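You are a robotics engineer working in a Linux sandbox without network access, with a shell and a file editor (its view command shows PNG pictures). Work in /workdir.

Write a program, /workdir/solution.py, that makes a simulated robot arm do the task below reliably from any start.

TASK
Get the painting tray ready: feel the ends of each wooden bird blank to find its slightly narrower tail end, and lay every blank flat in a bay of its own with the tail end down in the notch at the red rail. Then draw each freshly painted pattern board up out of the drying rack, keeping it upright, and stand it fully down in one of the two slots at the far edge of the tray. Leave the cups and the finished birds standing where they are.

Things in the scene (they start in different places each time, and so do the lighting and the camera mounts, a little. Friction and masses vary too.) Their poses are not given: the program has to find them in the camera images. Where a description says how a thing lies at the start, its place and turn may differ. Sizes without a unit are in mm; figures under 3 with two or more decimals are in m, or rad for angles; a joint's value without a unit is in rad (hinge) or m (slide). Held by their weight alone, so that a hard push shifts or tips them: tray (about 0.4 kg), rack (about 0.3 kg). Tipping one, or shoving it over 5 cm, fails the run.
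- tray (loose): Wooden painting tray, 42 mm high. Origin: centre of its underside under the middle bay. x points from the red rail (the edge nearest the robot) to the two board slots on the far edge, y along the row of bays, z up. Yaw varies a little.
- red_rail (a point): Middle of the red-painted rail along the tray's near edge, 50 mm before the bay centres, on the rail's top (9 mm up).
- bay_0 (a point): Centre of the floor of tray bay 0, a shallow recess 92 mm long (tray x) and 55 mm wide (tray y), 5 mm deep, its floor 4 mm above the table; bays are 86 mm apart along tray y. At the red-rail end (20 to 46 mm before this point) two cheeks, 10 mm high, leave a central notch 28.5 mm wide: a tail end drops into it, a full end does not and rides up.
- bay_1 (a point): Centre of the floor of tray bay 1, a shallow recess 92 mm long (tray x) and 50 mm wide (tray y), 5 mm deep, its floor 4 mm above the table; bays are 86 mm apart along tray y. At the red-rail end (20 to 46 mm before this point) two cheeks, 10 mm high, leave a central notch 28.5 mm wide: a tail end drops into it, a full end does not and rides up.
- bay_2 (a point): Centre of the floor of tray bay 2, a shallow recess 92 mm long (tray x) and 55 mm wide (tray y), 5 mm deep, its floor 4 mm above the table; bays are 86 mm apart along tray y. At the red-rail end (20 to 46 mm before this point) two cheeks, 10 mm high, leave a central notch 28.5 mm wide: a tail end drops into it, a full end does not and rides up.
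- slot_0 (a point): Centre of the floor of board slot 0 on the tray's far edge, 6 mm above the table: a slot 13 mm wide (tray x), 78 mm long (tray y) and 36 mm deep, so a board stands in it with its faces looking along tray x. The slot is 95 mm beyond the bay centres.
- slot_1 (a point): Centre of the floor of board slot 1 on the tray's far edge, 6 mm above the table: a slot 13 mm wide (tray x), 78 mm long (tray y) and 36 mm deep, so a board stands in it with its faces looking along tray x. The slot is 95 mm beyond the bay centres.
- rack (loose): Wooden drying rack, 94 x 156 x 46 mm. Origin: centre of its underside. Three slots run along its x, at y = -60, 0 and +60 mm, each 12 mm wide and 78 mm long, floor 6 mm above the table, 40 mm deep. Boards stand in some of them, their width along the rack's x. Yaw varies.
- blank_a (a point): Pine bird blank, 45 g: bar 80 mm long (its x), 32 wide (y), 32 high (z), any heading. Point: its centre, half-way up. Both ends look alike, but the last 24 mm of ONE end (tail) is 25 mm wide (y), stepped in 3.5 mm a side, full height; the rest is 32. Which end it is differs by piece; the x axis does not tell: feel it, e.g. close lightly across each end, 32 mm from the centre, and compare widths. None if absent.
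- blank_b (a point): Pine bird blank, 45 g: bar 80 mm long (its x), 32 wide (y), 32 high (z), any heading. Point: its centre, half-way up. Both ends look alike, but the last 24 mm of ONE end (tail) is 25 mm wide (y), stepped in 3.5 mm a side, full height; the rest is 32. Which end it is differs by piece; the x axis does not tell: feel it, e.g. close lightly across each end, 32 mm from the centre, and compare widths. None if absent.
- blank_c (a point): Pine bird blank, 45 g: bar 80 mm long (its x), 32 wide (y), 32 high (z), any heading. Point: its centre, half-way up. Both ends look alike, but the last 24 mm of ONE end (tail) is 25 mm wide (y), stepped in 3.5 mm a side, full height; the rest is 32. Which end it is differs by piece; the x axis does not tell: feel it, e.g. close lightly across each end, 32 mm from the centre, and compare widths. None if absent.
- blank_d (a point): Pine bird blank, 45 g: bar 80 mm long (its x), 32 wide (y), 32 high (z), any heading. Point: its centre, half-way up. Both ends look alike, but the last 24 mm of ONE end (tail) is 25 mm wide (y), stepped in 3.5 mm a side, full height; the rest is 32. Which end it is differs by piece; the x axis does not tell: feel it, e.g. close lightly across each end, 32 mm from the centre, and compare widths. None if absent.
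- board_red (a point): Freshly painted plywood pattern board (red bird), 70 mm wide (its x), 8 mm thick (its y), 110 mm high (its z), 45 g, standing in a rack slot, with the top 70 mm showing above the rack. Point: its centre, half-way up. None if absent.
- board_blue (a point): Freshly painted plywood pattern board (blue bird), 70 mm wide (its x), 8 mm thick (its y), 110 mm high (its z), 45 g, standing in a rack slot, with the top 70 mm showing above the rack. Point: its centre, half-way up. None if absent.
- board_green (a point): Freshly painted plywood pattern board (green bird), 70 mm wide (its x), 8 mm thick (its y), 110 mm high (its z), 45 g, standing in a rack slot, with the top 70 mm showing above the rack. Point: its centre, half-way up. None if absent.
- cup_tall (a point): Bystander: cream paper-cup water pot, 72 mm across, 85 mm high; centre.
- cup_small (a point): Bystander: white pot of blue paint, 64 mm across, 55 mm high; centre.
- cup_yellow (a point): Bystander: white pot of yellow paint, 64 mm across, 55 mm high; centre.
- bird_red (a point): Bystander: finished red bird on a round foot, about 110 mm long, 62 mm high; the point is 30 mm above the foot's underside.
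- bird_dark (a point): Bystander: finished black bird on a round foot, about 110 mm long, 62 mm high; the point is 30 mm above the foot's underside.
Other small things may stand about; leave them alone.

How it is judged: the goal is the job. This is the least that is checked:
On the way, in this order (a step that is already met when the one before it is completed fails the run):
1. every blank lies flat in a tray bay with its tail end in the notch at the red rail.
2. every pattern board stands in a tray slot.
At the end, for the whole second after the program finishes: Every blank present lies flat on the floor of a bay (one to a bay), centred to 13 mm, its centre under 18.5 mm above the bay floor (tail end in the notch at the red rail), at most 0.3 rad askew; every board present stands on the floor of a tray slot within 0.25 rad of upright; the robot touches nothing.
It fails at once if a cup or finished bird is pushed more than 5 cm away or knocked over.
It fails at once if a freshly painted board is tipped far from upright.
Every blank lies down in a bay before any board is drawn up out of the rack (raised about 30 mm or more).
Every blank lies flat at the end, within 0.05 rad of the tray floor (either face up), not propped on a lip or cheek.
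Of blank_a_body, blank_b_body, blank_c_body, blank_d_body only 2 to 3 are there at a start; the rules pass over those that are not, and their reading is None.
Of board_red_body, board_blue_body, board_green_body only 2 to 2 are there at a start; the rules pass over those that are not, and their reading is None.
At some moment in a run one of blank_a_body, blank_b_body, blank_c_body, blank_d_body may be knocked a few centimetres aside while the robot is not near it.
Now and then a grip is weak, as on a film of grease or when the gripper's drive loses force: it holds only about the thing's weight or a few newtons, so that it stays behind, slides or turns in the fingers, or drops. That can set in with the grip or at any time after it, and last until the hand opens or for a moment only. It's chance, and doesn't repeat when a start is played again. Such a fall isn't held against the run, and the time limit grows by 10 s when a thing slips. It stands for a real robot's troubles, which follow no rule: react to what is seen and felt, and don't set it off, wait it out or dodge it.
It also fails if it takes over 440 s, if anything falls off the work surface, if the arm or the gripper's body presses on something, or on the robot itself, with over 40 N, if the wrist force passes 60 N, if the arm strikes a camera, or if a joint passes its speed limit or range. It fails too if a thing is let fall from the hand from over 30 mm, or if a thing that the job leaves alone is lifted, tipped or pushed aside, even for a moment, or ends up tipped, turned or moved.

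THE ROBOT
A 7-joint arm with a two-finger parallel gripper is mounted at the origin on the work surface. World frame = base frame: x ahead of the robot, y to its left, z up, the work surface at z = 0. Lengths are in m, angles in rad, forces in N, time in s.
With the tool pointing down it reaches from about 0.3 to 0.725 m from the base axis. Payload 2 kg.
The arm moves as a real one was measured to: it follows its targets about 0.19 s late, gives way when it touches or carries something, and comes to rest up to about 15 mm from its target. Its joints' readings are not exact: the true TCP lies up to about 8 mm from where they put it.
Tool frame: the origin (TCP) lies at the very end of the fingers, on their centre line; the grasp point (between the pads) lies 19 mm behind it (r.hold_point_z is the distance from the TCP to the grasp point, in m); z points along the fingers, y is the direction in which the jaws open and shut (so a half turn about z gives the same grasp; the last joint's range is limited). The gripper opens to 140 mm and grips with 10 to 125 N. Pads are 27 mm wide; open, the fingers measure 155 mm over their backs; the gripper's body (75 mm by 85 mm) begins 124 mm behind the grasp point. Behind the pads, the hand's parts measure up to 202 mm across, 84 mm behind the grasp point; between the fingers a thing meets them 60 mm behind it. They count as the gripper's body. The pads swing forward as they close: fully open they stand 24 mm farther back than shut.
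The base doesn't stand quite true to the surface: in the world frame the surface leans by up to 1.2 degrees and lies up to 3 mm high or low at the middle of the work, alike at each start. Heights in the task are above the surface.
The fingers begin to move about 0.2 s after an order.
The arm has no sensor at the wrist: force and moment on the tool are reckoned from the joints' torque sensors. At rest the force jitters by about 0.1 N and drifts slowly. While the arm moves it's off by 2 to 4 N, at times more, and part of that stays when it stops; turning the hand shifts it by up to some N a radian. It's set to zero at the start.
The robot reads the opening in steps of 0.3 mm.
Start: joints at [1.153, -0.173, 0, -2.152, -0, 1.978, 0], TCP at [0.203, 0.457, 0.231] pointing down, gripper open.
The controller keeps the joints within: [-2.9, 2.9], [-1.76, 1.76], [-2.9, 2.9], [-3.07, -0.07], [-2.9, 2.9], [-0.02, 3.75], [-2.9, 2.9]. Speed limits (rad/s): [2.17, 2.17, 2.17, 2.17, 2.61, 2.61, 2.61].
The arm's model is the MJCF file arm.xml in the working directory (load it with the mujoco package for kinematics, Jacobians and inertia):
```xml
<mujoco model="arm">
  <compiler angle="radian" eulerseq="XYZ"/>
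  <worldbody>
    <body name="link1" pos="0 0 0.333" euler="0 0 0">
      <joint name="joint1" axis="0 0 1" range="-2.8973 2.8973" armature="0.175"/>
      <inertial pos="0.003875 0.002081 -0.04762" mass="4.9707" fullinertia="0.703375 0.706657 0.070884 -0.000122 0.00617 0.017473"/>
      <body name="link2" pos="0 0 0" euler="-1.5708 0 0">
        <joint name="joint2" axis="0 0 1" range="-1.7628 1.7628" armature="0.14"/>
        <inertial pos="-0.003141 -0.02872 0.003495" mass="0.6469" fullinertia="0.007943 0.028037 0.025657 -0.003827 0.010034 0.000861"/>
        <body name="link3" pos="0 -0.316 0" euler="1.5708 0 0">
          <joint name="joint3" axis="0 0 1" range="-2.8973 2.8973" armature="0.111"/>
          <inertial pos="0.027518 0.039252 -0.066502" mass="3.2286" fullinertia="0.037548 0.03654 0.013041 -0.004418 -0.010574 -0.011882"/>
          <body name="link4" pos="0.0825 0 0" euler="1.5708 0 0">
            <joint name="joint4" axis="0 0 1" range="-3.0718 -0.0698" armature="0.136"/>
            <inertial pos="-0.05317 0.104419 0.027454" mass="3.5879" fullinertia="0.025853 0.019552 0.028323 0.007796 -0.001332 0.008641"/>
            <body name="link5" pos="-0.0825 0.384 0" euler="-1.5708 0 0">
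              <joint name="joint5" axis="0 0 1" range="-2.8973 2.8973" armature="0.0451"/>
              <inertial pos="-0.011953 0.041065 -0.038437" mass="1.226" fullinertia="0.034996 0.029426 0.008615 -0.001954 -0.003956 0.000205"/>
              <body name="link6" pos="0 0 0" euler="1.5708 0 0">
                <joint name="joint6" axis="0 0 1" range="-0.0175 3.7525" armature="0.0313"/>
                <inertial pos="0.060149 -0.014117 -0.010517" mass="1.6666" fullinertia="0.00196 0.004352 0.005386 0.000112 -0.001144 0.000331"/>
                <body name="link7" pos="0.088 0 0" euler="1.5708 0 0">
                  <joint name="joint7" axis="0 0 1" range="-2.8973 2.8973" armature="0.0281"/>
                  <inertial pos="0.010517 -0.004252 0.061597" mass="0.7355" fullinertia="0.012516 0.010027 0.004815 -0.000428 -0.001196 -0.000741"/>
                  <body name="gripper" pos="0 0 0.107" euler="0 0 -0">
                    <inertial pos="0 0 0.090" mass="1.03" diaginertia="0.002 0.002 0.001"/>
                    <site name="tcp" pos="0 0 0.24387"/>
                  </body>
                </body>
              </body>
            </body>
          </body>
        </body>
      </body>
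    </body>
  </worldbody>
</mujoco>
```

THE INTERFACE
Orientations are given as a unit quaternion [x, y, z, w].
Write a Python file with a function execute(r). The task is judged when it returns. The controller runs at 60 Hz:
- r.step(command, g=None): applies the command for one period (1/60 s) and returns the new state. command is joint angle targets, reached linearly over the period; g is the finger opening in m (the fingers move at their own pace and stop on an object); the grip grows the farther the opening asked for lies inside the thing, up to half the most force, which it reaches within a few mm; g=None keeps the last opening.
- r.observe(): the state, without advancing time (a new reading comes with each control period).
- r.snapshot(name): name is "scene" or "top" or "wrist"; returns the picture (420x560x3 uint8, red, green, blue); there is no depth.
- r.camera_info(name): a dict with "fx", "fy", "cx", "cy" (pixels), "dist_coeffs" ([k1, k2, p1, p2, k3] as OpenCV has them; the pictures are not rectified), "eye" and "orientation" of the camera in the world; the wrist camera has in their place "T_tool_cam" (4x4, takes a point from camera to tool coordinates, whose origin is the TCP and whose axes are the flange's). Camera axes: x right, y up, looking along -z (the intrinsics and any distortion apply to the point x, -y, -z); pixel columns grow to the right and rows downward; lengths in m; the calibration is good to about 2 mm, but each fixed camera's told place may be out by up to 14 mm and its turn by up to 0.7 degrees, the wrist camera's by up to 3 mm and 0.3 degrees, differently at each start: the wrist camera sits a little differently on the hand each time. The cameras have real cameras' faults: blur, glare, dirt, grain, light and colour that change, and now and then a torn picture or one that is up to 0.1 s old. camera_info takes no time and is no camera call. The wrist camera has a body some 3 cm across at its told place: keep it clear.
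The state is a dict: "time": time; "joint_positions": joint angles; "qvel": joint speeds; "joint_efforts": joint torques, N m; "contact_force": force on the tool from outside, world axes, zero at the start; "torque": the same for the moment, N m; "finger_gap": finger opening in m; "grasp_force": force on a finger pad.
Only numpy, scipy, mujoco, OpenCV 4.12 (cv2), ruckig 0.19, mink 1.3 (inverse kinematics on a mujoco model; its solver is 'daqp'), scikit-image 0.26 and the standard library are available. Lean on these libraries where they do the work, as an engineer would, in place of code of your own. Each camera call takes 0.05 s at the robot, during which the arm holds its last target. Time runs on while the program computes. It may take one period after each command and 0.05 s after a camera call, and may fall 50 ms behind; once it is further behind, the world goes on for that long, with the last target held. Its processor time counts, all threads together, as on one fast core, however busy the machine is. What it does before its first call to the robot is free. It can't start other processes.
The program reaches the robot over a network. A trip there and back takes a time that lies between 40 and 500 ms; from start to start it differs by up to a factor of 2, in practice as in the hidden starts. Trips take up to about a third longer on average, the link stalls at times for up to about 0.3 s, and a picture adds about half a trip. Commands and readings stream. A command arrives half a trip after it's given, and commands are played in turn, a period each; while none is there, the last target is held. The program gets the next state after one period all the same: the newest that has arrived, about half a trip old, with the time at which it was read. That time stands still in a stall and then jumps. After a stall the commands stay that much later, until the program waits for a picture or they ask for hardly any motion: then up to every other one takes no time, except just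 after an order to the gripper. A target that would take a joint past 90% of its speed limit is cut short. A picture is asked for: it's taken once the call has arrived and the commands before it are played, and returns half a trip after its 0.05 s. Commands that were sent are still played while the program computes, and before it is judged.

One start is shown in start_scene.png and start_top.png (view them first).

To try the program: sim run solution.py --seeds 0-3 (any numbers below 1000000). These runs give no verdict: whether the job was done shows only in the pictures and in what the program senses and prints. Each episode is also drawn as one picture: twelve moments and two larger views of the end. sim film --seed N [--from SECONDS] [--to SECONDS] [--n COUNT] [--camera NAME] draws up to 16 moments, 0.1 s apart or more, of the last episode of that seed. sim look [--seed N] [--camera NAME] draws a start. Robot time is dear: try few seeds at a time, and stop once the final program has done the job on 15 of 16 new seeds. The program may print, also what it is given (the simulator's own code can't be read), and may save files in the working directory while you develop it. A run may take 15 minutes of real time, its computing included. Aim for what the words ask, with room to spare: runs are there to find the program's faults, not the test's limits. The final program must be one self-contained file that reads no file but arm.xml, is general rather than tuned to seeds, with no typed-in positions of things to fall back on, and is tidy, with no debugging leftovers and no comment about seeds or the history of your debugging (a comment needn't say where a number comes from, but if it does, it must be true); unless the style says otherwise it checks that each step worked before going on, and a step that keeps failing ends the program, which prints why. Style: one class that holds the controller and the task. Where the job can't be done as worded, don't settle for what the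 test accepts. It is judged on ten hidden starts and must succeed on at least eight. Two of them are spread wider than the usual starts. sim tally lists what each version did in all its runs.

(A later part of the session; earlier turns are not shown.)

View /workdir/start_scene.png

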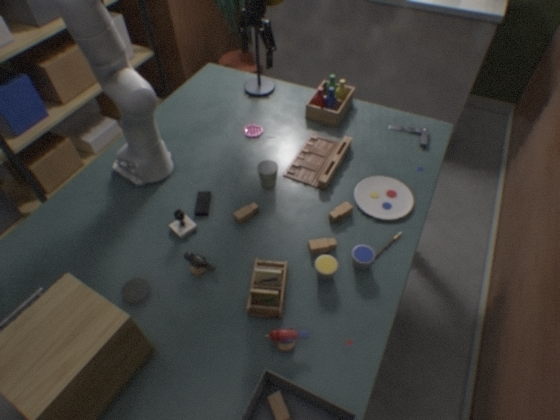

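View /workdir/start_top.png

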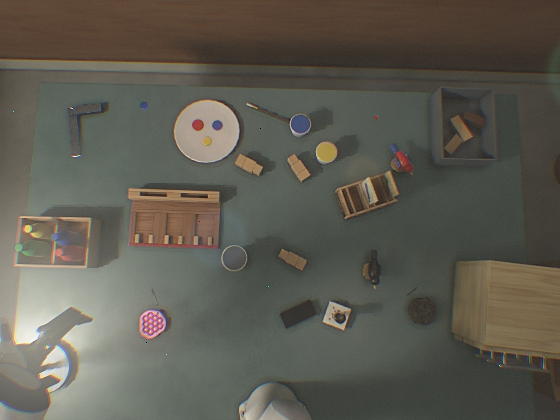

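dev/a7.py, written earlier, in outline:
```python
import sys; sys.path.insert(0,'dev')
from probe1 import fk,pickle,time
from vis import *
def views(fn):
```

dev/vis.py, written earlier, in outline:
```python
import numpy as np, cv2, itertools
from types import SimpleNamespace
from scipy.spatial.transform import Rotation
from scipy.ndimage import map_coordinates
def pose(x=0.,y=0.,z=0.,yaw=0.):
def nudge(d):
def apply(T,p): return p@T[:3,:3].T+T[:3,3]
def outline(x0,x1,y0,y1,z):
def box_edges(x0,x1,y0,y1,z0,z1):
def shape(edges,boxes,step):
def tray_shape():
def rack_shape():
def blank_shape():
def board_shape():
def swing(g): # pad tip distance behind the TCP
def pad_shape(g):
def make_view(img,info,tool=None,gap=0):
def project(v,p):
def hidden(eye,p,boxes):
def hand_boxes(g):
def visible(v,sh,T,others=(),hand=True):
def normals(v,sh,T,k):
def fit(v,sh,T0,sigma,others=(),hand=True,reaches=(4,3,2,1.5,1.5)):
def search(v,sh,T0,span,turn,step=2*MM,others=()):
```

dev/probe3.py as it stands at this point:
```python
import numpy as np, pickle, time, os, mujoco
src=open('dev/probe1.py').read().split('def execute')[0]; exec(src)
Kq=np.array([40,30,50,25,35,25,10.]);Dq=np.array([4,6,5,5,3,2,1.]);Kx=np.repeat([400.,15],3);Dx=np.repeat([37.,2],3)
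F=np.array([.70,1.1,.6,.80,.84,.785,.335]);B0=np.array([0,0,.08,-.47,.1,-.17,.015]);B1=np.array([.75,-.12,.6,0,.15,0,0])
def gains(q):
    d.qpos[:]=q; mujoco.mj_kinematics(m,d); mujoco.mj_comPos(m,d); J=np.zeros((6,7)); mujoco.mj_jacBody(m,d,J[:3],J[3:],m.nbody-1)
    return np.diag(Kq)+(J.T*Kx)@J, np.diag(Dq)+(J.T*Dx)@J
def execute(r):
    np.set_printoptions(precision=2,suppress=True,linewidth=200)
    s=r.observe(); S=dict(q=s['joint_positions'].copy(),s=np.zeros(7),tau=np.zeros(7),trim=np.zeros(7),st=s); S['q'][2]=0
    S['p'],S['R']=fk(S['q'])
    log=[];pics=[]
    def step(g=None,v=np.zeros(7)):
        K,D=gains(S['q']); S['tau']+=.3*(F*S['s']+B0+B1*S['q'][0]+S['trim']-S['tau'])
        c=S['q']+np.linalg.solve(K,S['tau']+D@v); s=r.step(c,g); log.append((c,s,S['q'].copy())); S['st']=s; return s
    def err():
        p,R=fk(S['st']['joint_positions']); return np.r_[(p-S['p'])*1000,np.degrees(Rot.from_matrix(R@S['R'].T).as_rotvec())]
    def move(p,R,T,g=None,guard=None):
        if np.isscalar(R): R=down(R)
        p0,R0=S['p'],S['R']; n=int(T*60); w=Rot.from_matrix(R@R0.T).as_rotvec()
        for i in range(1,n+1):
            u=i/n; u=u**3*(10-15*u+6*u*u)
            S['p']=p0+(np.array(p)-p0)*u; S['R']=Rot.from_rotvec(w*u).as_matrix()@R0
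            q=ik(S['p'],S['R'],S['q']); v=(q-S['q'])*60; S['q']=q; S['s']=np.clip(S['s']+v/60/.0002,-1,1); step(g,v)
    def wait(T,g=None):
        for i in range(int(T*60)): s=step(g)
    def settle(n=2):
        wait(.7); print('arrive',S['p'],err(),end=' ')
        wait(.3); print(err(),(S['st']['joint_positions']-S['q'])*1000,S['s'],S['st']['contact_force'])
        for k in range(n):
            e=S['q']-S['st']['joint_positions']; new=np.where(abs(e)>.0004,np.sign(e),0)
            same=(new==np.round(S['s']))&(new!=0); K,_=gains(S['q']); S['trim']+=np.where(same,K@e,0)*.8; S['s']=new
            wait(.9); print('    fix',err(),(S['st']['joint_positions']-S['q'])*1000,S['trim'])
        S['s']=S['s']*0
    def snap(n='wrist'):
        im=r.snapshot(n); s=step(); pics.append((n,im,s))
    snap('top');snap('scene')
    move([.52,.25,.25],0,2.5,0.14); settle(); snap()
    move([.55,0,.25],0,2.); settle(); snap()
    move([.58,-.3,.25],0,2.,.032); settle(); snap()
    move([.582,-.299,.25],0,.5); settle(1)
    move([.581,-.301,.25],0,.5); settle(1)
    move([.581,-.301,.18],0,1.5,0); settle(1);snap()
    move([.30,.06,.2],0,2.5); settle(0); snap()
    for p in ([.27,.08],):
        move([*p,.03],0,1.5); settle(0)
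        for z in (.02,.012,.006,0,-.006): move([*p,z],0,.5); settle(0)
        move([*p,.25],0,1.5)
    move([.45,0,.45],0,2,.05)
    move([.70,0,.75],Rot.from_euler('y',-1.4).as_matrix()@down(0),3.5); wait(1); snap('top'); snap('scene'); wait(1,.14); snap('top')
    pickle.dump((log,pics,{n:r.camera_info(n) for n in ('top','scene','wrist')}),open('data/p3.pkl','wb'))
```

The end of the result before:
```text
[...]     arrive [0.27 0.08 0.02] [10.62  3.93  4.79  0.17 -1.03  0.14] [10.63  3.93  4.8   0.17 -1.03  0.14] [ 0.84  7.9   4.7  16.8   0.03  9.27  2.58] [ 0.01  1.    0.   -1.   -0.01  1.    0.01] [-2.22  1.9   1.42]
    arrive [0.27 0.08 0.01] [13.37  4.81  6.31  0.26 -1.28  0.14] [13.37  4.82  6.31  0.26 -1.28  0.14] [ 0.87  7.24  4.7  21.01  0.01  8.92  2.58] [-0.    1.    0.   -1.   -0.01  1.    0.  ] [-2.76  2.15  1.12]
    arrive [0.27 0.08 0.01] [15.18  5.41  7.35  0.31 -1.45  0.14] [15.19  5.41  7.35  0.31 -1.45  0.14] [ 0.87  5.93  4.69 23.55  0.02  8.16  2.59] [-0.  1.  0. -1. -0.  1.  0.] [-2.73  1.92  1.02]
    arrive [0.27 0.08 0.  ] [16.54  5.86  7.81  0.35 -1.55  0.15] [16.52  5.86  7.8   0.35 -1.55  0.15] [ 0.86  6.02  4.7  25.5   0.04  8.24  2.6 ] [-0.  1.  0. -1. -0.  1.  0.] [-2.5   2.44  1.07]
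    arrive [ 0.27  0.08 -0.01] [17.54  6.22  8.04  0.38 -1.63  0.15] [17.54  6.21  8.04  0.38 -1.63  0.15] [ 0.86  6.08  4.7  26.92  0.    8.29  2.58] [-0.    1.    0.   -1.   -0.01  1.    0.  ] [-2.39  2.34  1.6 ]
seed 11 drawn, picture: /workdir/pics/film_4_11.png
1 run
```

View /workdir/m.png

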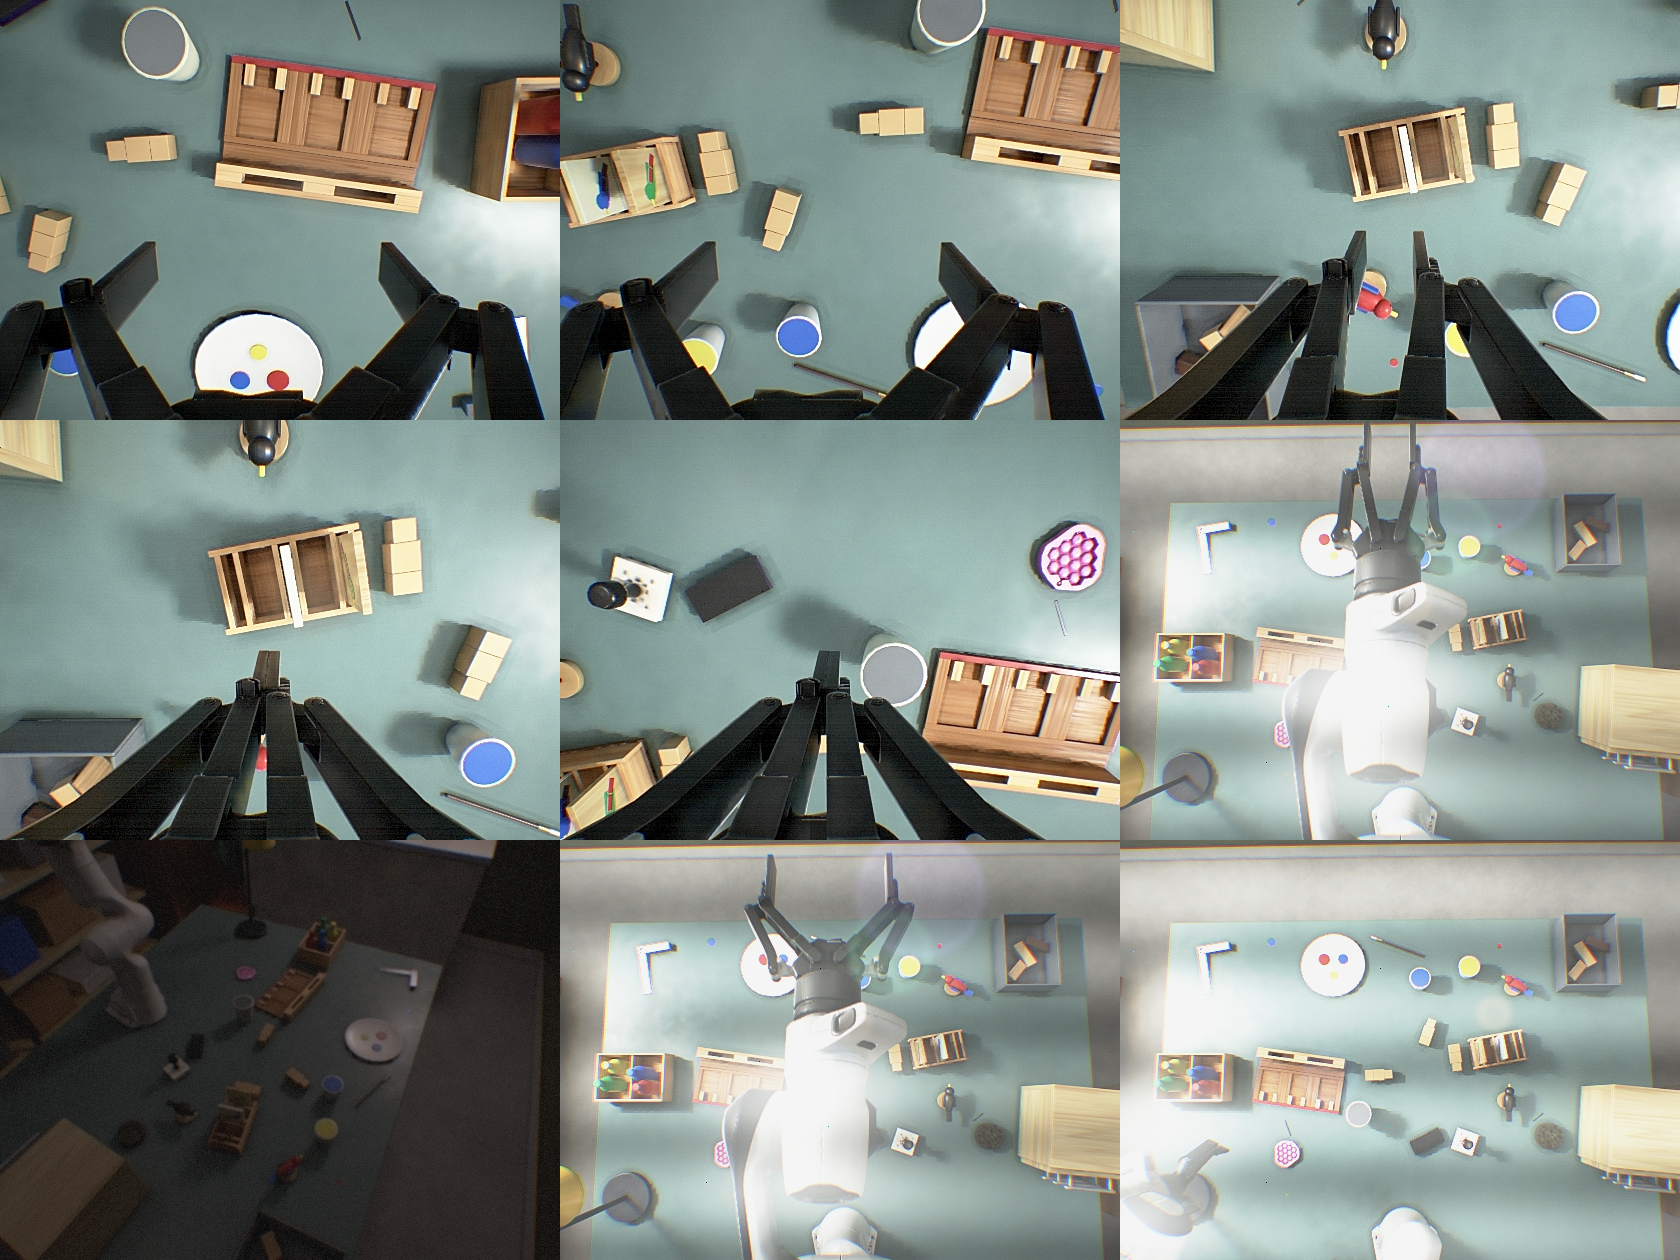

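```bash
cd /workdir; cat > dev/a8.py <<'E'
import sys; sys.path.insert(0,'dev')
from a7 import *
import vis
log,pics,info=pickle.load(open('data/p3.pkl','rb'))
O=[]
for i in(7,9):
    n,im,s=pics[i]; v=make_view(im,info['top']); p,R=fk(s['joint_positions']); T=np.eye(4);T[:3,:3]=R;T[:3,3]=p
    k=4; H,Y=np.meshgrid(np.arange(-20,230,1/k),np.arange(-120,120,1/k),indexing='ij')
    uv=project(v,apply(T,np.stack([H*0,Y,-H],-1)*MM)).astype('f4'); o=cv2.remap(v.rgb[...,::-1].copy(),uv[...,0],uv[...,1],cv2.INTER_CUBIC).clip(0,255).astype('u1')
    for h in range(-20,230,20): cv2.line(o,(0,(h+20)*k),(960,(h+20)*k),(0,0,255)); cv2.putText(o,str(h),(0,(h+20)*k),0,.5,(0,0,255))
    for y in range(-120,120,20): cv2.line(o,((y+120)*k,0),((y+120)*k,1000),(0,0,255)); cv2.putText(o,str(y),((y+120)*k,990),0,.5,(0,0,255))
    O.append(o)
cv2.imwrite('m.png',np.hstack(O))
def pad(g,hw=11,th=7.5):
    z=-swing(g)/MM; h=g/2/MM; e=[];boxes=[]
    for s in(-1,1):
        i,o=s*h,s*(h+th); boxes.append((-hw,hw,*sorted((i,o)),z-65,z))
        e+=[((-hw,i,z),(-hw,o,z)),((-hw,i,z),(hw,i,z)),((-hw,o,z),(-hw,o,z-30)),((hw,i,z),(hw,i,z-30))]
    return shape(e,boxes,1.5)
VV=[views(f'data/p{i}.pkl') for i in(1,2,3)]
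for hw,th in((13.5,7.5),(12,7.5),(11,7.5),(11,7),(10,7.5)):
  print(hw,th)
  for V in VV:
    print(' | '.join('%d: %s %.2f'%(v.gap*1000,f.d[:3]*1000,f.support) for v in V[:8] for f in [fit(v,pad(v.gap,hw,th),v.tool,[.003]*3+[0]*3,hand=False,reaches=(6,4,3,2,1.5))]))
E
python dev/a8.py
```

View /workdir/m.png

```text
13.5 7.5
139: [ 2.25  0.8  -2.59] 0.68 | 99: [ 1.97  0.62 -2.53] 0.68 | 59: [ 2.34  0.63 -2.48] 0.65 | 32: [ 2.48  0.77 -0.69] 0.82 | 7: [2.98 1.02 1.21] 1.00 | 0: [3.03 0.84 1.46] 1.00 | 139: [ 1.96  0.48 -1.14] 0.48 | 139: [ 2.38  0.82 -2.82] 0.63
139: [ 1.82  3.61 -0.68] 0.63 | 59: [ 1.94  3.51 -0.67] 0.76 | 0: [2.53 3.32 1.81] 1.00 | 139: [ 1.92  3.37 -1.13] 0.64 | 139: [ 1.89  3.46 -1.56] 0.65 | 139: [ 1.31  3.07 -2.03] 0.63 | 139: [ 2.    3.43 -1.22] 0.65 | 139: [ 2.37  3.21 -0.89] 0.68
139: [ 2.86  0.26 -0.43] 0.63 | 139: [ 2.92  0.27 -0.4 ] 0.65 | 32: [3.16 0.2  1.29] 0.92 | 0: [3.41 0.26 2.48] 1.00 | 0: [3.54 0.33 2.55] 1.00
12 7.5
139: [ 0.92  0.79 -2.52] 0.94 | 99: [ 0.94  0.61 -2.58] 0.81 | 59: [ 0.98  0.69 -2.32] 0.94 | 32: [ 1.28  0.75 -0.05] 1.00 | 7: [1.74 0.92 1.85] 0.99 | 0: [1.64 0.85 1.76] 1.00 | 139: [ 1.86  0.55 -1.28] 0.68 | 139: [ 1.08  0.79 -2.91] 0.79
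139: [ 0.69  3.69 -0.55] 0.77 | 59: [ 0.9   3.58 -0.4 ] 0.86 | 0: [1.13 3.34 2.07] 1.00 | 139: [ 0.71  3.4  -1.11] 0.87 | 139: [ 0.63  3.47 -1.51] 0.78 | 139: [ 1.1   2.9  -2.09] 0.87 | 139: [ 0.69  3.43 -1.19] 0.83 | 139: [ 1.07  3.22 -0.86] 0.79
139: [ 2.02  0.32 -0.44] 0.95 | 139: [ 2.    0.28 -0.43] 0.95 | 32: [1.84 0.32 2.05] 0.97 | 0: [2.01 0.27 2.79] 1.00 | 0: [2.16 0.35 2.87] 1.00
11 7.5
139: [-0.05  0.7  -2.4 ] 0.60 | 99: [ 0.09  0.71 -2.48] 0.59 | 59: [ 0.35  0.72 -2.35] 0.86 | 32: [0.54 0.74 0.49] 1.00 | 7: [0.82 0.88 2.03] 0.99 | 0: [0.69 0.86 1.89] 1.00 | 139: [ 2.57  0.43 -1.05] 0.70 | 139: [-0.01  0.81 -2.92] 0.62
139: [-0.32  3.74 -0.51] 0.78 | 59: [ 0.    3.53 -0.69] 0.60 | 0: [0.19 3.35 2.26] 1.00 | 139: [-0.49  3.42 -1.07] 0.62 | 139: [-0.53  3.46 -1.52] 0.61 | 139: [ 0.24  3.   -2.08] 0.62 | 139: [-0.47  3.46 -1.16] 0.60 | 139: [ 0.08  3.12 -0.89] 0.68
139: [ 0.61  0.39 -0.35] 0.61 | 139: [ 0.75  0.38 -0.33] 0.60 | 32: [1.09 0.29 2.32] 0.97 | 0: [1.09 0.28 3.  ] 1.00 | 0: [1.23 0.36 3.08] 1.00
11 7
139: [-0.57  0.69 -2.32] 0.66 | 99: [-0.52  0.72 -2.37] 0.64 | 59: [-0.61  0.66 -2.38] 0.84 | 32: [-0.61  0.68 -2.05] 0.86 | 7: [-1.18  0.59 -3.51] 0.99 | 0: [-1.16  0.6  -3.31] 1.00 | 139: [0.17 1.49 1.06] 0.53 | 139: [-0.52  0.75 -2.86] 0.60
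139: [-0.77  3.7  -0.62] 0.70 | 59: [-1.01  3.32 -1.6 ] 0.64 | 0: [-1.53  3.08 -2.69] 1.00 | 139: [-0.97  3.37 -1.1 ] 0.67 | 139: [-0.96  3.41 -1.59] 0.66 | 139: [-0.25  2.95 -2.04] 0.62 | 139: [-0.91  3.38 -1.18] 0.66 | 139: [-0.49  3.13 -0.86] 0.63
139: [ 0.2   0.37 -0.3 ] 0.64 | 139: [ 0.26  0.37 -0.25] 0.63 | 32: [-0.02  0.14 -0.06] 1.00 | 0: [-0.7   0.08 -2.02] 1.00 | 0: [-0.55  0.15 -1.94] 1.00
10 7.5
139: [-1.08  0.69 -2.32] 0.58 | 99: [-1.    0.68 -2.4 ] 0.49 | 59: [-0.76  0.79 -1.88] 0.65 | 32: [-0.43  0.79  0.87] 0.86 | 7: [-0.13  0.89  2.19] 0.96 | 0: [-0.25  0.87  2.08] 1.00 | 139: [-0.68  1.29  1.07] 0.52 | 139: [-1.02  0.79 -2.98] 0.65
139: [-1.45  3.65 -0.59] 0.63 | 59: [-5.65  0.02 -4.41] 0.50 | 0: [-0.73  3.36  2.46] 1.00 | 139: [-1.47  3.45 -1.01] 0.59 | 139: [-1.53  3.47 -1.5 ] 0.59 | 139: [-0.82  2.94 -2.09] 0.59 | 139: [-1.47  3.47 -1.16] 0.58 | 139: [1.36 0.94 6.7 ] 0.47
139: [-0.39  0.43 -0.22] 0.59 | 139: [-0.29  0.39 -0.31] 0.59 | 32: [0.24 0.28 2.48] 0.94 | 0: [0.16 0.29 3.2 ] 1.00 | 0: [0.31 0.37 3.3 ] 1.00
```

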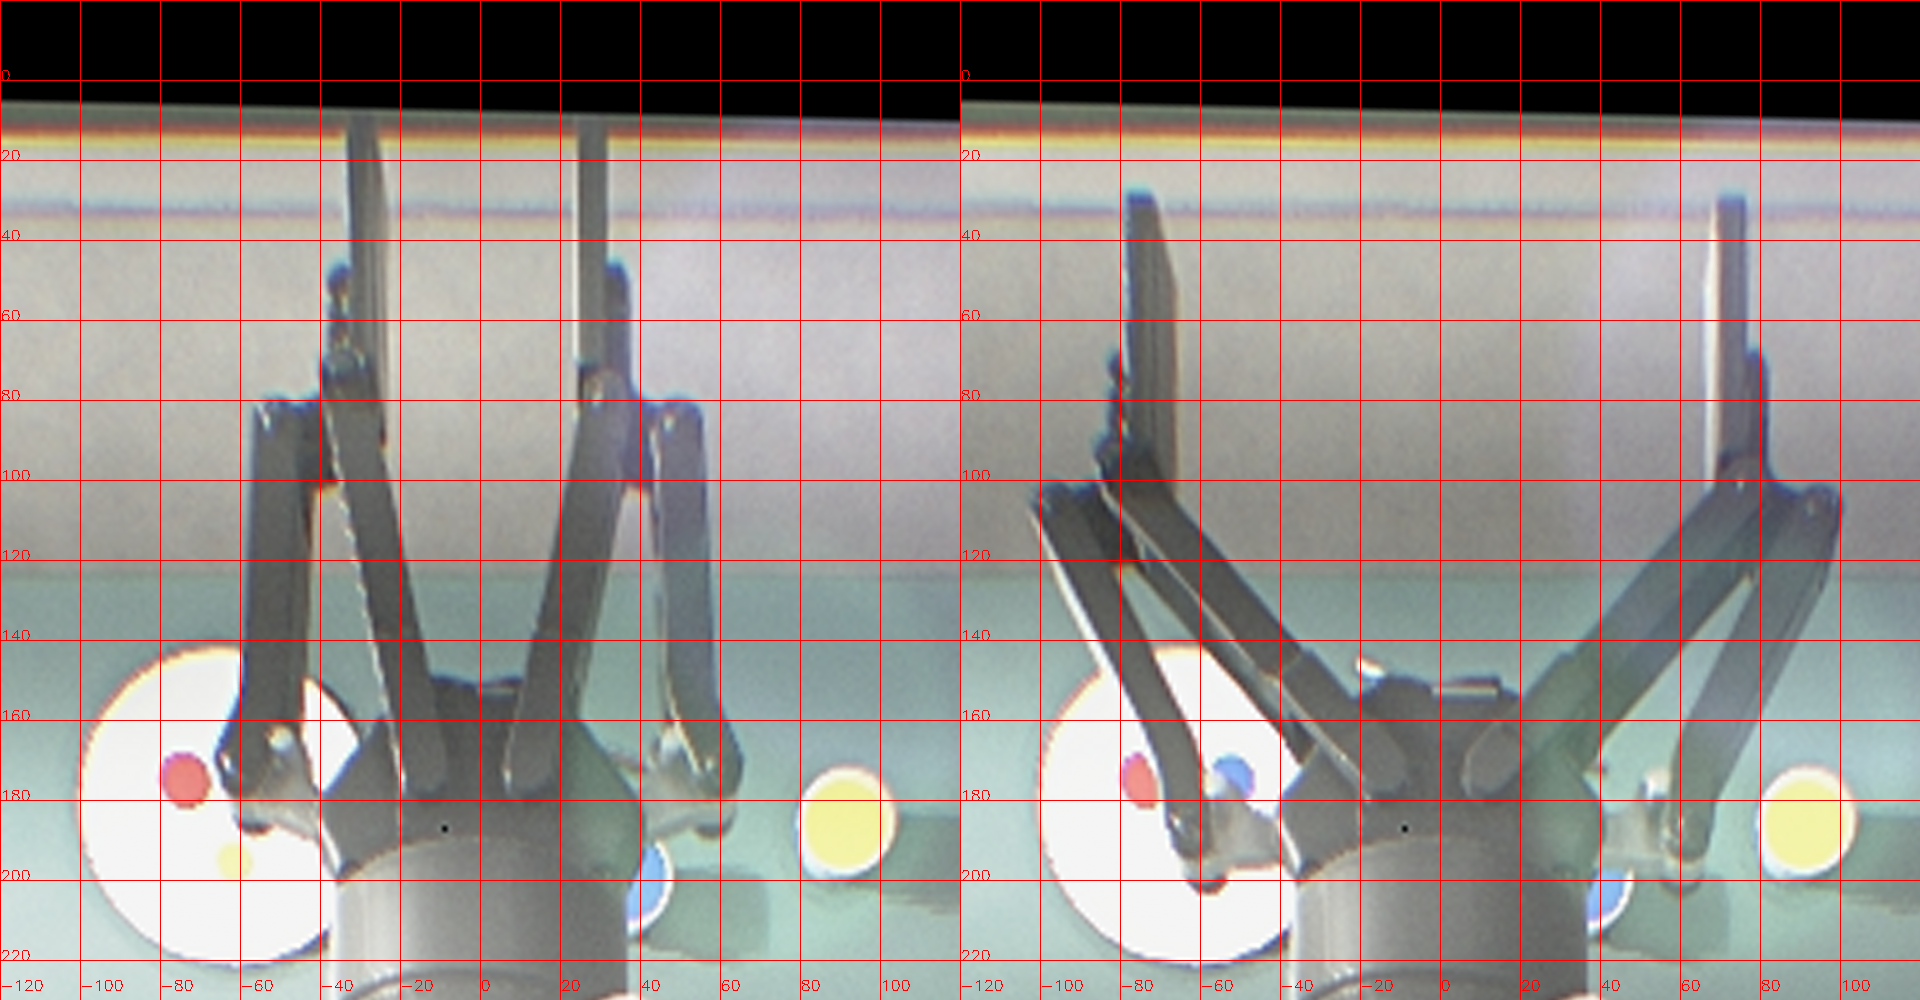

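```bash
cd /workdir; cat > solution.py <<'E'
"""Gets the painting tray ready: bird blanks into the bays, then pattern boards into the slots.

Poses are 4x4 matrices in the robot's frame, in metres; the shapes of things are written in mm.
The top camera gives rough places. The wrist camera, aligned to the fingertips it sees, gives
exact ones by fitting edge models. The fingers decide which end of a blank is the tail.
"""
from collections import deque
from types import SimpleNamespace

import cv2
import mink
import mujoco
import numpy as np
from ruckig import InputParameter, Ruckig, Trajectory
from scipy.spatial.transform import Rotation

MM = 1e-3
DT = 1 / 60

# The arm's servo, as identified from its motion: springs and dampers in the joints and at the
# flange, dry friction, and a standing torque that partly follows the first joint's angle.
JOINT_STIFFNESS = np.array([40, 30, 50, 25, 35, 25, 10.0])
JOINT_DAMPING = np.array([4, 6, 5, 5, 3, 2, 1.0])
FLANGE_STIFFNESS = np.repeat([400.0, 15.0], 3)
FLANGE_DAMPING = np.repeat([37.0, 2.0], 3)
FRICTION = np.array([0.70, 1.05, 0.60, 0.80, 0.84, 0.785, 0.335])
BIAS = np.array([0, 0, 0.08, -0.47, 0.10, -0.17, 0.015])
BIAS_PER_BASE_ANGLE = np.array([0.75, -0.12, 0.60, 0, 0.15, 0, 0])

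# Limits on a move: speed (m/s) and acceleration (m/s^2).
FAST, CARRY, SLOW, CREEP = (0.35, 0.7), (0.18, 0.3), (0.08, 0.25), (0.03, 0.15)
TURN_RADIUS = 0.2       # a turn of 1 rad counts as a move of this length
REACH = (0.30, 0.77)
SURVEY_HEIGHT = 0.25
TRAVEL_HEIGHT = 0.15    # fingertips clear the standing boards
CONTACT_FORCE = 7.0

BAY_Y = (-86 * MM, 0.0, 86 * MM)
BAY_FLOOR = 4 * MM
SLOT_X, SLOT_Y = 95 * MM, (-60 * MM, 60 * MM)
SLOT_FLOOR, SLOT_TOP = 6 * MM, 42 * MM
RACK_Y = (-60 * MM, 0.0, 60 * MM)
RACK_TOP = 46 * MM
BLANK_LENGTH, BLANK_WIDTH, TAIL_WIDTH = 80 * MM, 32 * MM, 25 * MM
BOARD_THICKNESS, BOARD_HEIGHT = 8 * MM, 110 * MM

FEEL_OFFSET = 34 * MM
BLANK_OPENING = 45 * MM
LENGTHWISE_OPENING = 94 * MM
BOARD_OPENING = 34 * MM
BLANK_TIP_HEIGHT = 11 * MM      # fingertips above the underside of a held blank
BOARD_TIP_HEIGHT = 58 * MM      # and of a held board
SQUEEZE = 6 * MM
TRIES = 4

# The map of the table: corner, cell size, and number of cells along x and y.
MAP_CORNER, CELL, MAP_SIZE = np.array([0.15, -0.66]), 3 * MM, (250, 430)
# Heights at which bystanders are looked for, each with the height that a find is then given.
LAYERS = ((10 * MM, 28 * MM), (28 * MM, 44 * MM), (44 * MM, 56 * MM), (56 * MM, 68 * MM),
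          (78 * MM, 88 * MM))


def pose(x=0.0, y=0.0, z=0.0, yaw=0.0):
    c, s = np.cos(yaw), np.sin(yaw)
    return np.array([[c, -s, 0, x], [s, c, 0, y], [0, 0, 1, z], [0, 0, 0, 1.0]])


def twist(d):
    """Pose from a shift and a rotation vector."""
    T = np.eye(4)
    T[:3, :3], T[:3, 3] = Rotation.from_rotvec(d[3:]).as_matrix(), d[:3]
    return T


def offset(A, B):
    """Shift and rotation vector of pose B as seen from pose A."""
    T = np.linalg.inv(A) @ B
    return np.r_[T[:3, 3], Rotation.from_matrix(T[:3, :3]).as_rotvec()]


def transform(T, points):
    return points @ T[:3, :3].T + T[:3, 3]


def heading(T):
    return np.arctan2(T[1, 0], T[0, 0])


def wrap(angle):
    return (angle + np.pi) % (2 * np.pi) - np.pi


def distance(A, B):
    return np.linalg.norm(A[:2, 3] - B[:2, 3])


DOWN = np.diag([1.0, -1, -1, 1])    # a half turn about x
HALF_TURN = pose(yaw=np.pi)


def outline(x0, x1, y0, y1, z):
    corners = [(x0, y0, z), (x1, y0, z), (x1, y1, z), (x0, y1, z)]
    return list(zip(corners, corners[1:] + corners[:1]))


def make_shape(edges, boxes, spacing):
    """Points sampled along a thing's edges, and the boxes that make up its body."""
    points, along = [], []
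    for a, b in np.array(edges, float):
        length = np.linalg.norm(b - a)
        n = max(1, round((length - 3) / spacing))
        direction = (b - a) / length
        points.append(a + np.outer(1.5 + (np.arange(n) + 0.5) / n * (length - 3), direction))
        along.append(np.tile(direction, (n, 1)))
    return SimpleNamespace(points=np.vstack(points) * MM, along=np.vstack(along),
                           boxes=np.reshape(boxes, (-1, 3, 2)) * MM)


def tray_shape():
    boxes = [(-54, 109.5, -131, 131, 0, 4), (-54, 54, -131, 131, 0, 9), (80.5, 109.5, -131, 131, 0, 42)]
    edges = outline(-54, -46, -131, 131, 9) + outline(80.5, 109.5, -131, 131, 42)
    edges += [((-46, y, 9), (54, y, 9)) for y in (-131, 131)]
    edges += [((-18, y, 9), (46, y, 9)) for y in (-115.5, -60.5, -25, 25, 60.5, 115.5)]
    for y in (-60, 60):
        edges += outline(88.5, 101.5, y - 38.3, y + 38.3, 42)
    for y in (-86, 0, 86):
        for a, b in ((y - 26.25, y - 14.25), (y + 14.25, y + 26.25)):
            boxes.append((-46, -20, a, b, 0, 14))
            edges += outline(-46, -20, a, b, 14)[:3]
    return make_shape(edges, boxes, 4)


def rack_shape():
    boxes = [(-47, 47, -78, 78, 0, 6), (39, 45, -78, 78, 0, 46), (-45, -39, -78, 78, 0, 46)]
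    edges = outline(39, 45, -78, 78, 46) + outline(-45, -39, -78, 78, 46)
    for y in (-71, -54, -11, 6, 49, 66):
        boxes.append((-39, 39, y, y + 5, 0, 46))
        edges += [((-39, side, 46), (39, side, 46)) for side in (y, y + 5)]
    return make_shape(edges, boxes, 4)


def blank_shape():
    """Origin under the blank's centre, tail towards -x."""
    tail, body = (-40, -16, -12.5, 12.5, 0, 32), (-16, 40, -16, 16, 0, 32)
    edges = [((x, s * y, 0), (x, s * y, 32)) for x, y in ((-40, 12.5), (-16, 16), (40, 16)) for s in (-1, 1)]
    for z in (0, 32):
        rim = outline(*tail[:4], z)
        edges += [rim[0], rim[2], rim[3]] + outline(*body[:4], z)[:3]
    return make_shape(edges, [tail, body], 2.5)


def board_shape():
    """Origin under the board's centre."""
    edges = outline(-35, 35, -4, 4, 0) + outline(-35, 35, -4, 4, 110)
    edges += [((x, y, 0), (x, y, 110)) for x in (-35, 35) for y in (-4, 4)]
    return make_shape(edges, [(-35, 35, -4, 4, 0, 110)], 2)


def swing(gap):
    """How far the fingertips stand behind the TCP; they ride on 100 mm links."""
    shut = np.radians(-2.8)
    return 0.1 * (np.cos(shut) - np.cos(np.arcsin(np.sin(shut) + gap / 0.2)))


def hand_shape(gap):
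    """In the tool frame: the edges of the fingertips, and boxes round all that the hand hides."""
    tip, half = -swing(gap) / MM, gap / 2 / MM
    edges, boxes = [], [(-40, 40, -45, 45, -240, -140)]
    for s in (-1, 1):
        inner, outer = s * half, s * (half + 7.2)
        edges += [((-11.3, inner, tip), (-11.3, outer, tip)), ((-11.3, inner, tip), (11.3, inner, tip)),
                  ((-11.3, outer, tip), (-12.8, outer, tip - 20)), ((11.3, inner, tip), (12.8, inner, tip - 20))]
        parts = [(15, half - 1.5, half + 10, 70, -2), (19, half - 1.5, half + 34, 90, 63)]
        parts += [(21, half * (0.75 - k / 4), max(half + 34, 70), 105 + 15 * k, 85 + 15 * k) for k in range(4)]
        boxes += [(-x, x, *sorted((s * y0, s * y1)), tip - far, tip - near) for x, y0, y1, far, near in parts]
    return make_shape(edges, boxes, 1.2)


def hand_profile(gap):
    """Steps of the hand's outline: height above the fingertips, half sizes along tool x and y."""
    return ((0.0, 13.5 * MM, gap / 2 + 7.5 * MM), (39 * MM, 14 * MM, gap / 2 + 14 * MM),
            (66 * MM, 19 * MM, gap / 2 + 15 * MM), (72 * MM, 19 * MM, gap / 2 + 33 * MM),
            (135 * MM, 38 * MM, max(67 * MM, gap / 2 + 20 * MM)))


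TRAY, RACK, BLANK, BOARD = tray_shape(), rack_shape(), blank_shape(), board_shape()


class TrayRobot:
    """The arm's controller, its perception, and the task."""

    def __init__(self, r):
        self.r = r
        self.model = mujoco.MjModel.from_xml_path("arm.xml")
        self.data = mujoco.MjData(self.model)
        self.ik = mink.Configuration(self.model)
        self.tcp_task = mink.FrameTask("tcp", "site", position_cost=1.0, orientation_cost=1.0)
        self.elbow_task = mink.PostureTask(self.model, cost=np.eye(7)[2])
        self.cells = MAP_CORNER + CELL * np.dstack(np.indices(MAP_SIZE))

        self.cameras = {name: r.camera_info(name) for name in ("top", "wrist")}
        self.mount = np.array(self.cameras["wrist"]["T_tool_cam"]) @ DOWN
        self.top_correction = np.eye(4)
        self.state = r.observe()
        self.history = deque([self.state], maxlen=10)
        self.delays = deque([0.55], maxlen=7)
        self.q = np.array(self.state["joint_positions"])
        self.q[2] = 0.0
        self.opening = self.state["finger_gap"]
        self.direction, self.trim, self.torque = np.zeros((3, 7))

        self.heights = []           # points seen to lie on the table
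        self.plane = np.zeros(3)    # table height = plane . (1, x, y)
        self.tray = self.rack = None
        self.loose = []             # poses of the blanks that are not yet in a bay
        self.filled_bays = set()
        self.racked = {}            # rack slot -> pose of the board in it
        self.filled_slots = set()
        self.bystanders = np.zeros(MAP_SIZE, np.float32)
        self.held = None            # shape, pose in the tool frame, and width between the fingers

    def say(self, text):
        print(f"{self.state['time']:6.1f} s  {text}")

    # ------------------------------------------------------------------ arm

    def tool_pose(self, q=None):
        """Pose of the TCP for the given joint angles, by default the measured ones."""
        self.data.qpos[:] = self.state["joint_positions"] if q is None else q
        mujoco.mj_kinematics(self.model, self.data)
        T = np.eye(4)
        T[:3, :3], T[:3, 3] = self.data.site_xmat[0].reshape(3, 3), self.data.site_xpos[0]
        return T

    def solve(self, T, q, twist_at_wrist):
        """Joint angles for a pose. The elbow swings out where the last joint would run out of range."""
        swivel = np.sign(twist_at_wrist) * 1.3 * max(0.0, abs(twist_at_wrist) - 2.45) ** 1.5
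        self.tcp_task.set_target(mink.SE3.from_matrix(T))
        self.elbow_task.set_target(np.eye(7)[2] * swivel)
        self.ik.update(q)
        for _ in range(20):
            step = mink.solve_ik(self.ik, [self.tcp_task, self.elbow_task], 1.0, "daqp", damping=1e-8, limits=[])
            self.ik.integrate_inplace(step, 1.0)
            if np.abs(step).max() < 2e-4:
                low, high = self.model.jnt_range.T
                if np.all((self.ik.q > low + 0.02) & (self.ik.q < high - 0.02)):
                    return self.ik.q.copy()
                break
        raise RuntimeError(f"the arm cannot reach {np.round(T[:3, 3], 3)}")

    def servo_model(self):
        """Stiffness, damping and inertia in joint space, at the reference angles."""
        self.data.qpos[:] = self.q
        mujoco.mj_fwdPosition(self.model, self.data)
        J = np.zeros((6, 7))
        mujoco.mj_jacBody(self.model, self.data, J[:3], J[3:], self.model.body("gripper").id)
        inertia = np.zeros((7, 7))
        for row, unit in zip(inertia, np.eye(7)):
            mujoco.mj_mulM(self.model, self.data, row, unit)
        return (np.diag(JOINT_STIFFNESS) + (J.T * FLANGE_STIFFNESS) @ J,
                np.diag(JOINT_DAMPING) + (J.T * FLANGE_DAMPING) @ J, inertia)

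    def tick(self, velocity=np.zeros(7), acceleration=np.zeros(7)):
        """One period. The target leads the reference by what friction, damping and inertia will take."""
        stiffness, damping, inertia = self.servo_model()
        wanted = FRICTION * self.direction + BIAS + BIAS_PER_BASE_ANGLE * self.q[0] + self.trim
        self.torque += 0.3 * (wanted - self.torque)
        lead = np.linalg.solve(stiffness, self.torque + damping @ velocity + inertia @ acceleration)
        low, high = self.model.jnt_range.T
        self.state = self.r.step(np.clip(self.q + lead, low + 0.01, high - 0.01), self.opening)
        self.history.append(self.state)

    def rest(self, extra=0.0):
        """Waits until what was sent has been played and arm and fingers stand still."""
        earliest = self.state["time"] + np.median(self.delays) + extra
        while self.state["time"] < earliest + 1.5:
            self.tick()
            old, new = self.history[0], self.state
            if (new["time"] >= earliest and new["time"] - old["time"] > 0.1
                    and np.abs(new["joint_positions"] - old["joint_positions"]).max() < 3e-4
                    and abs(new["finger_gap"] - old["finger_gap"]) < 0.4 * MM):
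                return

    def path(self, goal, limits):
        """Joint angles, one row a period, for a straight move to a pose."""
        start = self.tool_pose(self.q)
        bearings = [np.arctan2(T[1, 3], T[0, 3]) for T in (start, goal)]
        twist0 = self.q[6] + wrap(bearings[0] - heading(start) - self.q[6])
        twist1 = wrap(bearings[1] - heading(goal))
        if abs(twist1 - twist0) > np.pi and abs(twist1) > np.pi - 0.15:
            twist1 -= 2 * np.pi * np.sign(twist1)
        turn = bearings[1] - twist1 - (bearings[0] - twist0)
        tilt = offset(pose(yaw=turn) @ start, goal)[3:]
        shift = goal[:3, 3] - start[:3, 3]
        length = max(np.linalg.norm(shift), TURN_RADIUS * abs(turn), 0.4 * np.linalg.norm(tilt), 0.1 * MM)

        request, trajectory = InputParameter(1), Trajectory(1)
        request.current_position, request.target_position = [0.0], [length]
        request.max_velocity, request.max_acceleration, request.max_jerk = [limits[0]], [limits[1]], [4 * limits[1]]
        Ruckig(1).calculate(request, trajectory)
        rows = [self.q]
        for t in np.arange(DT, trajectory.duration + DT, DT):
            u = trajectory.at_time(min(t, trajectory.duration))[0][0] / length
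            T = pose(yaw=u * turn) @ start @ twist(np.r_[0, 0, 0, u * tilt])
            T[:3, 3] = start[:3, 3] + u * shift
            guess = 2 * rows[-1] - rows[-2] if len(rows) > 1 else rows[-1]
            rows.append(self.solve(T, guess, twist0 + u * (twist1 - twist0)))
        return np.array(rows + rows[-1:])

    def move(self, goal, limits=FAST, guarded=False):
        """Straight move. Stops and returns False if the load is lost or, when guarded, on a push from below."""
        rows = self.path(goal, limits)
        unloaded = self.state["contact_force"][2]
        carrying = self.holding()
        for before, q, after in zip(rows, rows[1:], rows[2:]):
            self.q = q
            self.direction = np.clip(self.direction + (q - before) / 2e-4, -1, 1)
            self.tick((after - before) / (2 * DT), (after - 2 * q + before) / DT ** 2)
            push = np.mean([s["contact_force"][2] for s in list(self.history)[-4:]]) - unloaded
            if guarded and push > CONTACT_FORCE:
                self.relax()
                return False
            if carrying and not self.holding():
                self.rest()
                return False
        return True

    def relax(self):
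        """Takes the measured angles as the reference, so that the arm stops pressing."""
        start, goal = self.q, np.array(self.state["joint_positions"])
        self.direction = np.zeros(7)
        for u in np.linspace(0, 1, 10):
            self.q = start + u * (goal - start)
            self.tick()
        self.rest()

    def settle(self, tolerance):
        """Comes to rest, nudging the joints that friction has left off their reference."""
        self.rest()
        for _ in range(3):
            miss = offset(self.tool_pose(self.q), self.tool_pose())
            if max(np.linalg.norm(miss[:3]), 0.06 * np.linalg.norm(miss[3:])) < tolerance:
                break
            error = self.q - self.state["joint_positions"]
            direction = np.sign(error) * (np.abs(error) > 4e-4)
            short = direction * self.direction > 0.5
            self.trim = np.clip(self.trim + 0.8 * short * (self.servo_model()[0] @ error), -0.4, 0.4)
            self.direction = direction
            self.rest(0.3)
        self.direction = np.zeros(7)

    def fingers(self, opening):
        """Sets the opening and returns the gap at which the fingers come to rest."""
        self.opening = opening
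        self.rest(0.35)
        return self.state["finger_gap"]

    def holding(self):
        return self.held is not None and self.state["finger_gap"] > self.held.width - SQUEEZE / 2

    # ------------------------------------------------------------------ pictures

    def look(self, name="wrist"):
        """An undistorted picture with the camera's pose. The arm must be at rest."""
        asked = self.state["time"]
        picture = self.r.snapshot(name)
        self.tick()
        self.delays.append(min(self.state["time"] - asked, 0.9))
        return self.make_view(name, picture)

    def make_view(self, name, picture):
        info = self.cameras[name]
        K = np.array([[info["fx"], 0, info["cx"]], [0, info["fy"], info["cy"]], [0, 0, 1]])
        maps = cv2.initUndistortRectifyMap(K, np.array(info["dist_coeffs"]), None, K, picture.shape[1::-1], cv2.CV_32FC1)
        rgb = cv2.remap(picture, *maps, cv2.INTER_CUBIC, borderMode=cv2.BORDER_REPLICATE).astype(np.float32)
        rgb = cv2.GaussianBlur(rgb, (0, 0), 0.7)
        red, green, blue = np.moveaxis(rgb / (np.median(rgb[::4, ::4]) + 40), 2, 0)
        view = SimpleNamespace(rgb=rgb, K=K, tool=None, hand=None, orientations=None,
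                               features=np.dstack([(red + green + blue) / 3, 1.5 * (red - blue), 1.5 * (red - green)]))
        if name == "wrist":
            view.tool, view.hand = self.tool_pose(), hand_shape(self.state["finger_gap"])
            view.T = view.tool @ self.mount
        else:
            told = twist(np.r_[info["eye"], Rotation.from_quat(info["orientation"]).as_rotvec()])
            view.T = self.top_correction @ told @ DOWN
        return view

    @staticmethod
    def project(view, T, points):
        p = transform(np.linalg.inv(view.T) @ T, points)
        return p[:, :2] / p[:, 2:] * np.diag(view.K)[:2] + view.K[:2, 2]

    def visible(self, view, shape, T, others):
        """Indices of a shape's edge points that are in the picture and not hidden."""
        pixels = self.project(view, T, shape.points)
        seen = np.all((pixels > 8) & (pixels < np.array(view.rgb.shape[1::-1]) - 9), axis=1)
        blockers = [(shape, T), *others] + ([(view.hand, view.tool)] if view.hand else [])
        for blocker, B in [] if shape is view.hand else blockers:
            inverse = np.linalg.inv(B)
            p = transform(inverse @ T, shape.points)[:, None]
            ray = transform(inverse, view.T[:3, 3]) - p + 1e-12
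            a, b = (blocker.boxes[..., 0] + 2e-5 - p) / ray, (blocker.boxes[..., 1] - 2e-5 - p) / ray
            enter, leave = np.minimum(a, b).max(2), np.maximum(a, b).min(2)
            seen &= ~np.any((leave > np.maximum(enter, 0)) & (enter < 1), axis=1)
        return np.flatnonzero(seen)

    def edge_pixels(self, view, shape, T, index):
        """Where edge points fall in the picture, with the edge's tangent and normal there."""
        pixels = self.project(view, T, shape.points[index])
        tangent = self.project(view, T, shape.points[index] + MM * shape.along[index]) - pixels
        tangent /= np.linalg.norm(tangent, axis=1, keepdims=True) + 1e-9
        return pixels, tangent, tangent[:, ::-1] * [-1, 1]

    def search(self, view, shape, guess, span, turn, others=()):
        """Slides and turns a shape in its own plane to where the picture's edges run along its own."""
        if view.orientations is None:
            gx, gy = (cv2.Sobel(view.features, -1, *order, scale=1 / 8) for order in ((1, 0), (0, 1)))
            xx, yy, xy = (gx * gx).sum(2), (gy * gy).sum(2), (gx * gy).sum(2)
            view.orientations = cv2.GaussianBlur(np.dstack([xx - yy, 2 * xy]) / (xx + yy + 0.0025)[..., None], (0, 0), 1)
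        step = 2 * MM
        steps = step * np.arange(-round(span / step), round(span / step) + 1)
        shifts = np.dstack(np.meshgrid(steps, steps)).reshape(-1, 2)
        turns = int(np.ceil(turn * np.hypot(*shape.points[:, :2].T).max() / (1.3 * step)))
        index = self.visible(view, shape, guess, others)
        index = index[::max(1, len(index) // 120)]
        best = SimpleNamespace(T=guess, score=0.0)
        for yaw in np.linspace(-turn, turn, 2 * turns + 1) if len(index) > 12 else ():
            T = guess @ pose(yaw=yaw)
            pixels, _, normal = self.edge_pixels(view, shape, T, index)
            slope = np.stack([self.project(view, T @ pose(*e), shape.points[index]) - pixels for e in MM * np.eye(2)], 1)
            at = (pixels[:, None] + shifts @ slope / MM).astype(np.float32)
            wanted = np.c_[normal[:, 0] ** 2 - normal[:, 1] ** 2, 2 * normal[:, 0] * normal[:, 1]]
            scores = np.einsum("psk,pk->s", cv2.remap(view.orientations, at, None, cv2.INTER_LINEAR), wanted) / len(index)
            if scores.max() > best.score:
                best = SimpleNamespace(T=T @ pose(*shifts[scores.argmax()]), score=scores.max())
        return best

    def fit(self, view, shape, guess, sigma, others=(), reaches=(4, 3, 2, 1.5, 1.5)):
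        """Refines a pose against the picture's edges; sigma says how far each freedom may stray.

        The result's support is the share of the visible edge points that lie on an edge.
        """
        d, prior = np.zeros(6), (np.array(sigma) + 1e-7) ** -2.0
        for reach in reaches:
            T = guess @ twist(d)
            index = self.visible(view, shape, T, others)
            if len(index) < 12:
                return SimpleNamespace(T=guess, support=0.0)
            pixels, tangent, normal = self.edge_pixels(view, shape, T, index)
            gaps, strength = self.nearest_edges(view, pixels, tangent, normal, reach)
            J = np.stack([np.sum((self.project(view, guess @ twist(d + e), shape.points[index]) - pixels) * normal, 1)
                          for e in 1e-5 * np.eye(6)], 1) / 1e-5
            step = np.zeros(6)
            for scale in (1.0, 0.35, 0.35, 0.35, 0.35):
                weighted = J.T * strength / (1 + ((gaps - J @ step) / (scale * reach)) ** 2)
                step = np.linalg.solve(weighted @ J + np.diag(prior), weighted @ gaps - prior * d)
            d += step
        return SimpleNamespace(T=guess @ twist(d), support=np.mean(strength * (np.abs(gaps - J @ step) < 0.9)))

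    @staticmethod
    def nearest_edges(view, pixels, tangent, normal, reach):
        """Distance along each normal to the best edge nearby, and that edge's strength from 0 to 1."""
        s = np.arange(-reach - 1, reach + 1.01, 0.25)
        across = pixels[:, None] + s[:, None] * normal[:, None]
        profile = np.mean([cv2.remap(view.features, (across + a * tangent[:, None]).astype(np.float32), None,
                                     cv2.INTER_CUBIC) for a in (-1.5, 0, 1.5)], axis=0)
        slope = np.linalg.norm(profile[:, 4:] - profile[:, :-4], axis=2)
        left, middle, right, s = slope[:, :-2], slope[:, 1:-1], slope[:, 2:], s[3:-3]
        peaks = middle * ((middle >= left) & (middle > right))
        pick = np.arange(len(pixels)), np.argmax(peaks * np.exp(-0.5 * (s / reach) ** 2), axis=1)
        bend = np.minimum((left - 2 * middle + right)[pick], -1e-9)
        return s[pick[1]] + np.clip((left - right)[pick] / (8 * bend), -0.25, 0.25), np.clip((peaks[pick] - 0.02) / 0.06, 0, 1)

    def silhouette(self, view, things, margin):
        """Mask of the pixels that the given shapes cover."""
        mask = np.zeros(view.rgb.shape[:2], np.uint8)
        for shape, T in things:
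            for box in shape.boxes:
                corners = np.array(np.meshgrid(*box)).reshape(3, -1).T
                if transform(np.linalg.inv(view.T) @ T, corners)[:, 2].min() > 2 * MM:
                    cv2.fillConvexPoly(mask, cv2.convexHull(self.project(view, T, corners).round().astype(np.int32)), 1)
        return cv2.dilate(mask, np.ones((2 * margin + 1,) * 2, np.uint8)) > 0

    def rectify(self, view, image, height):
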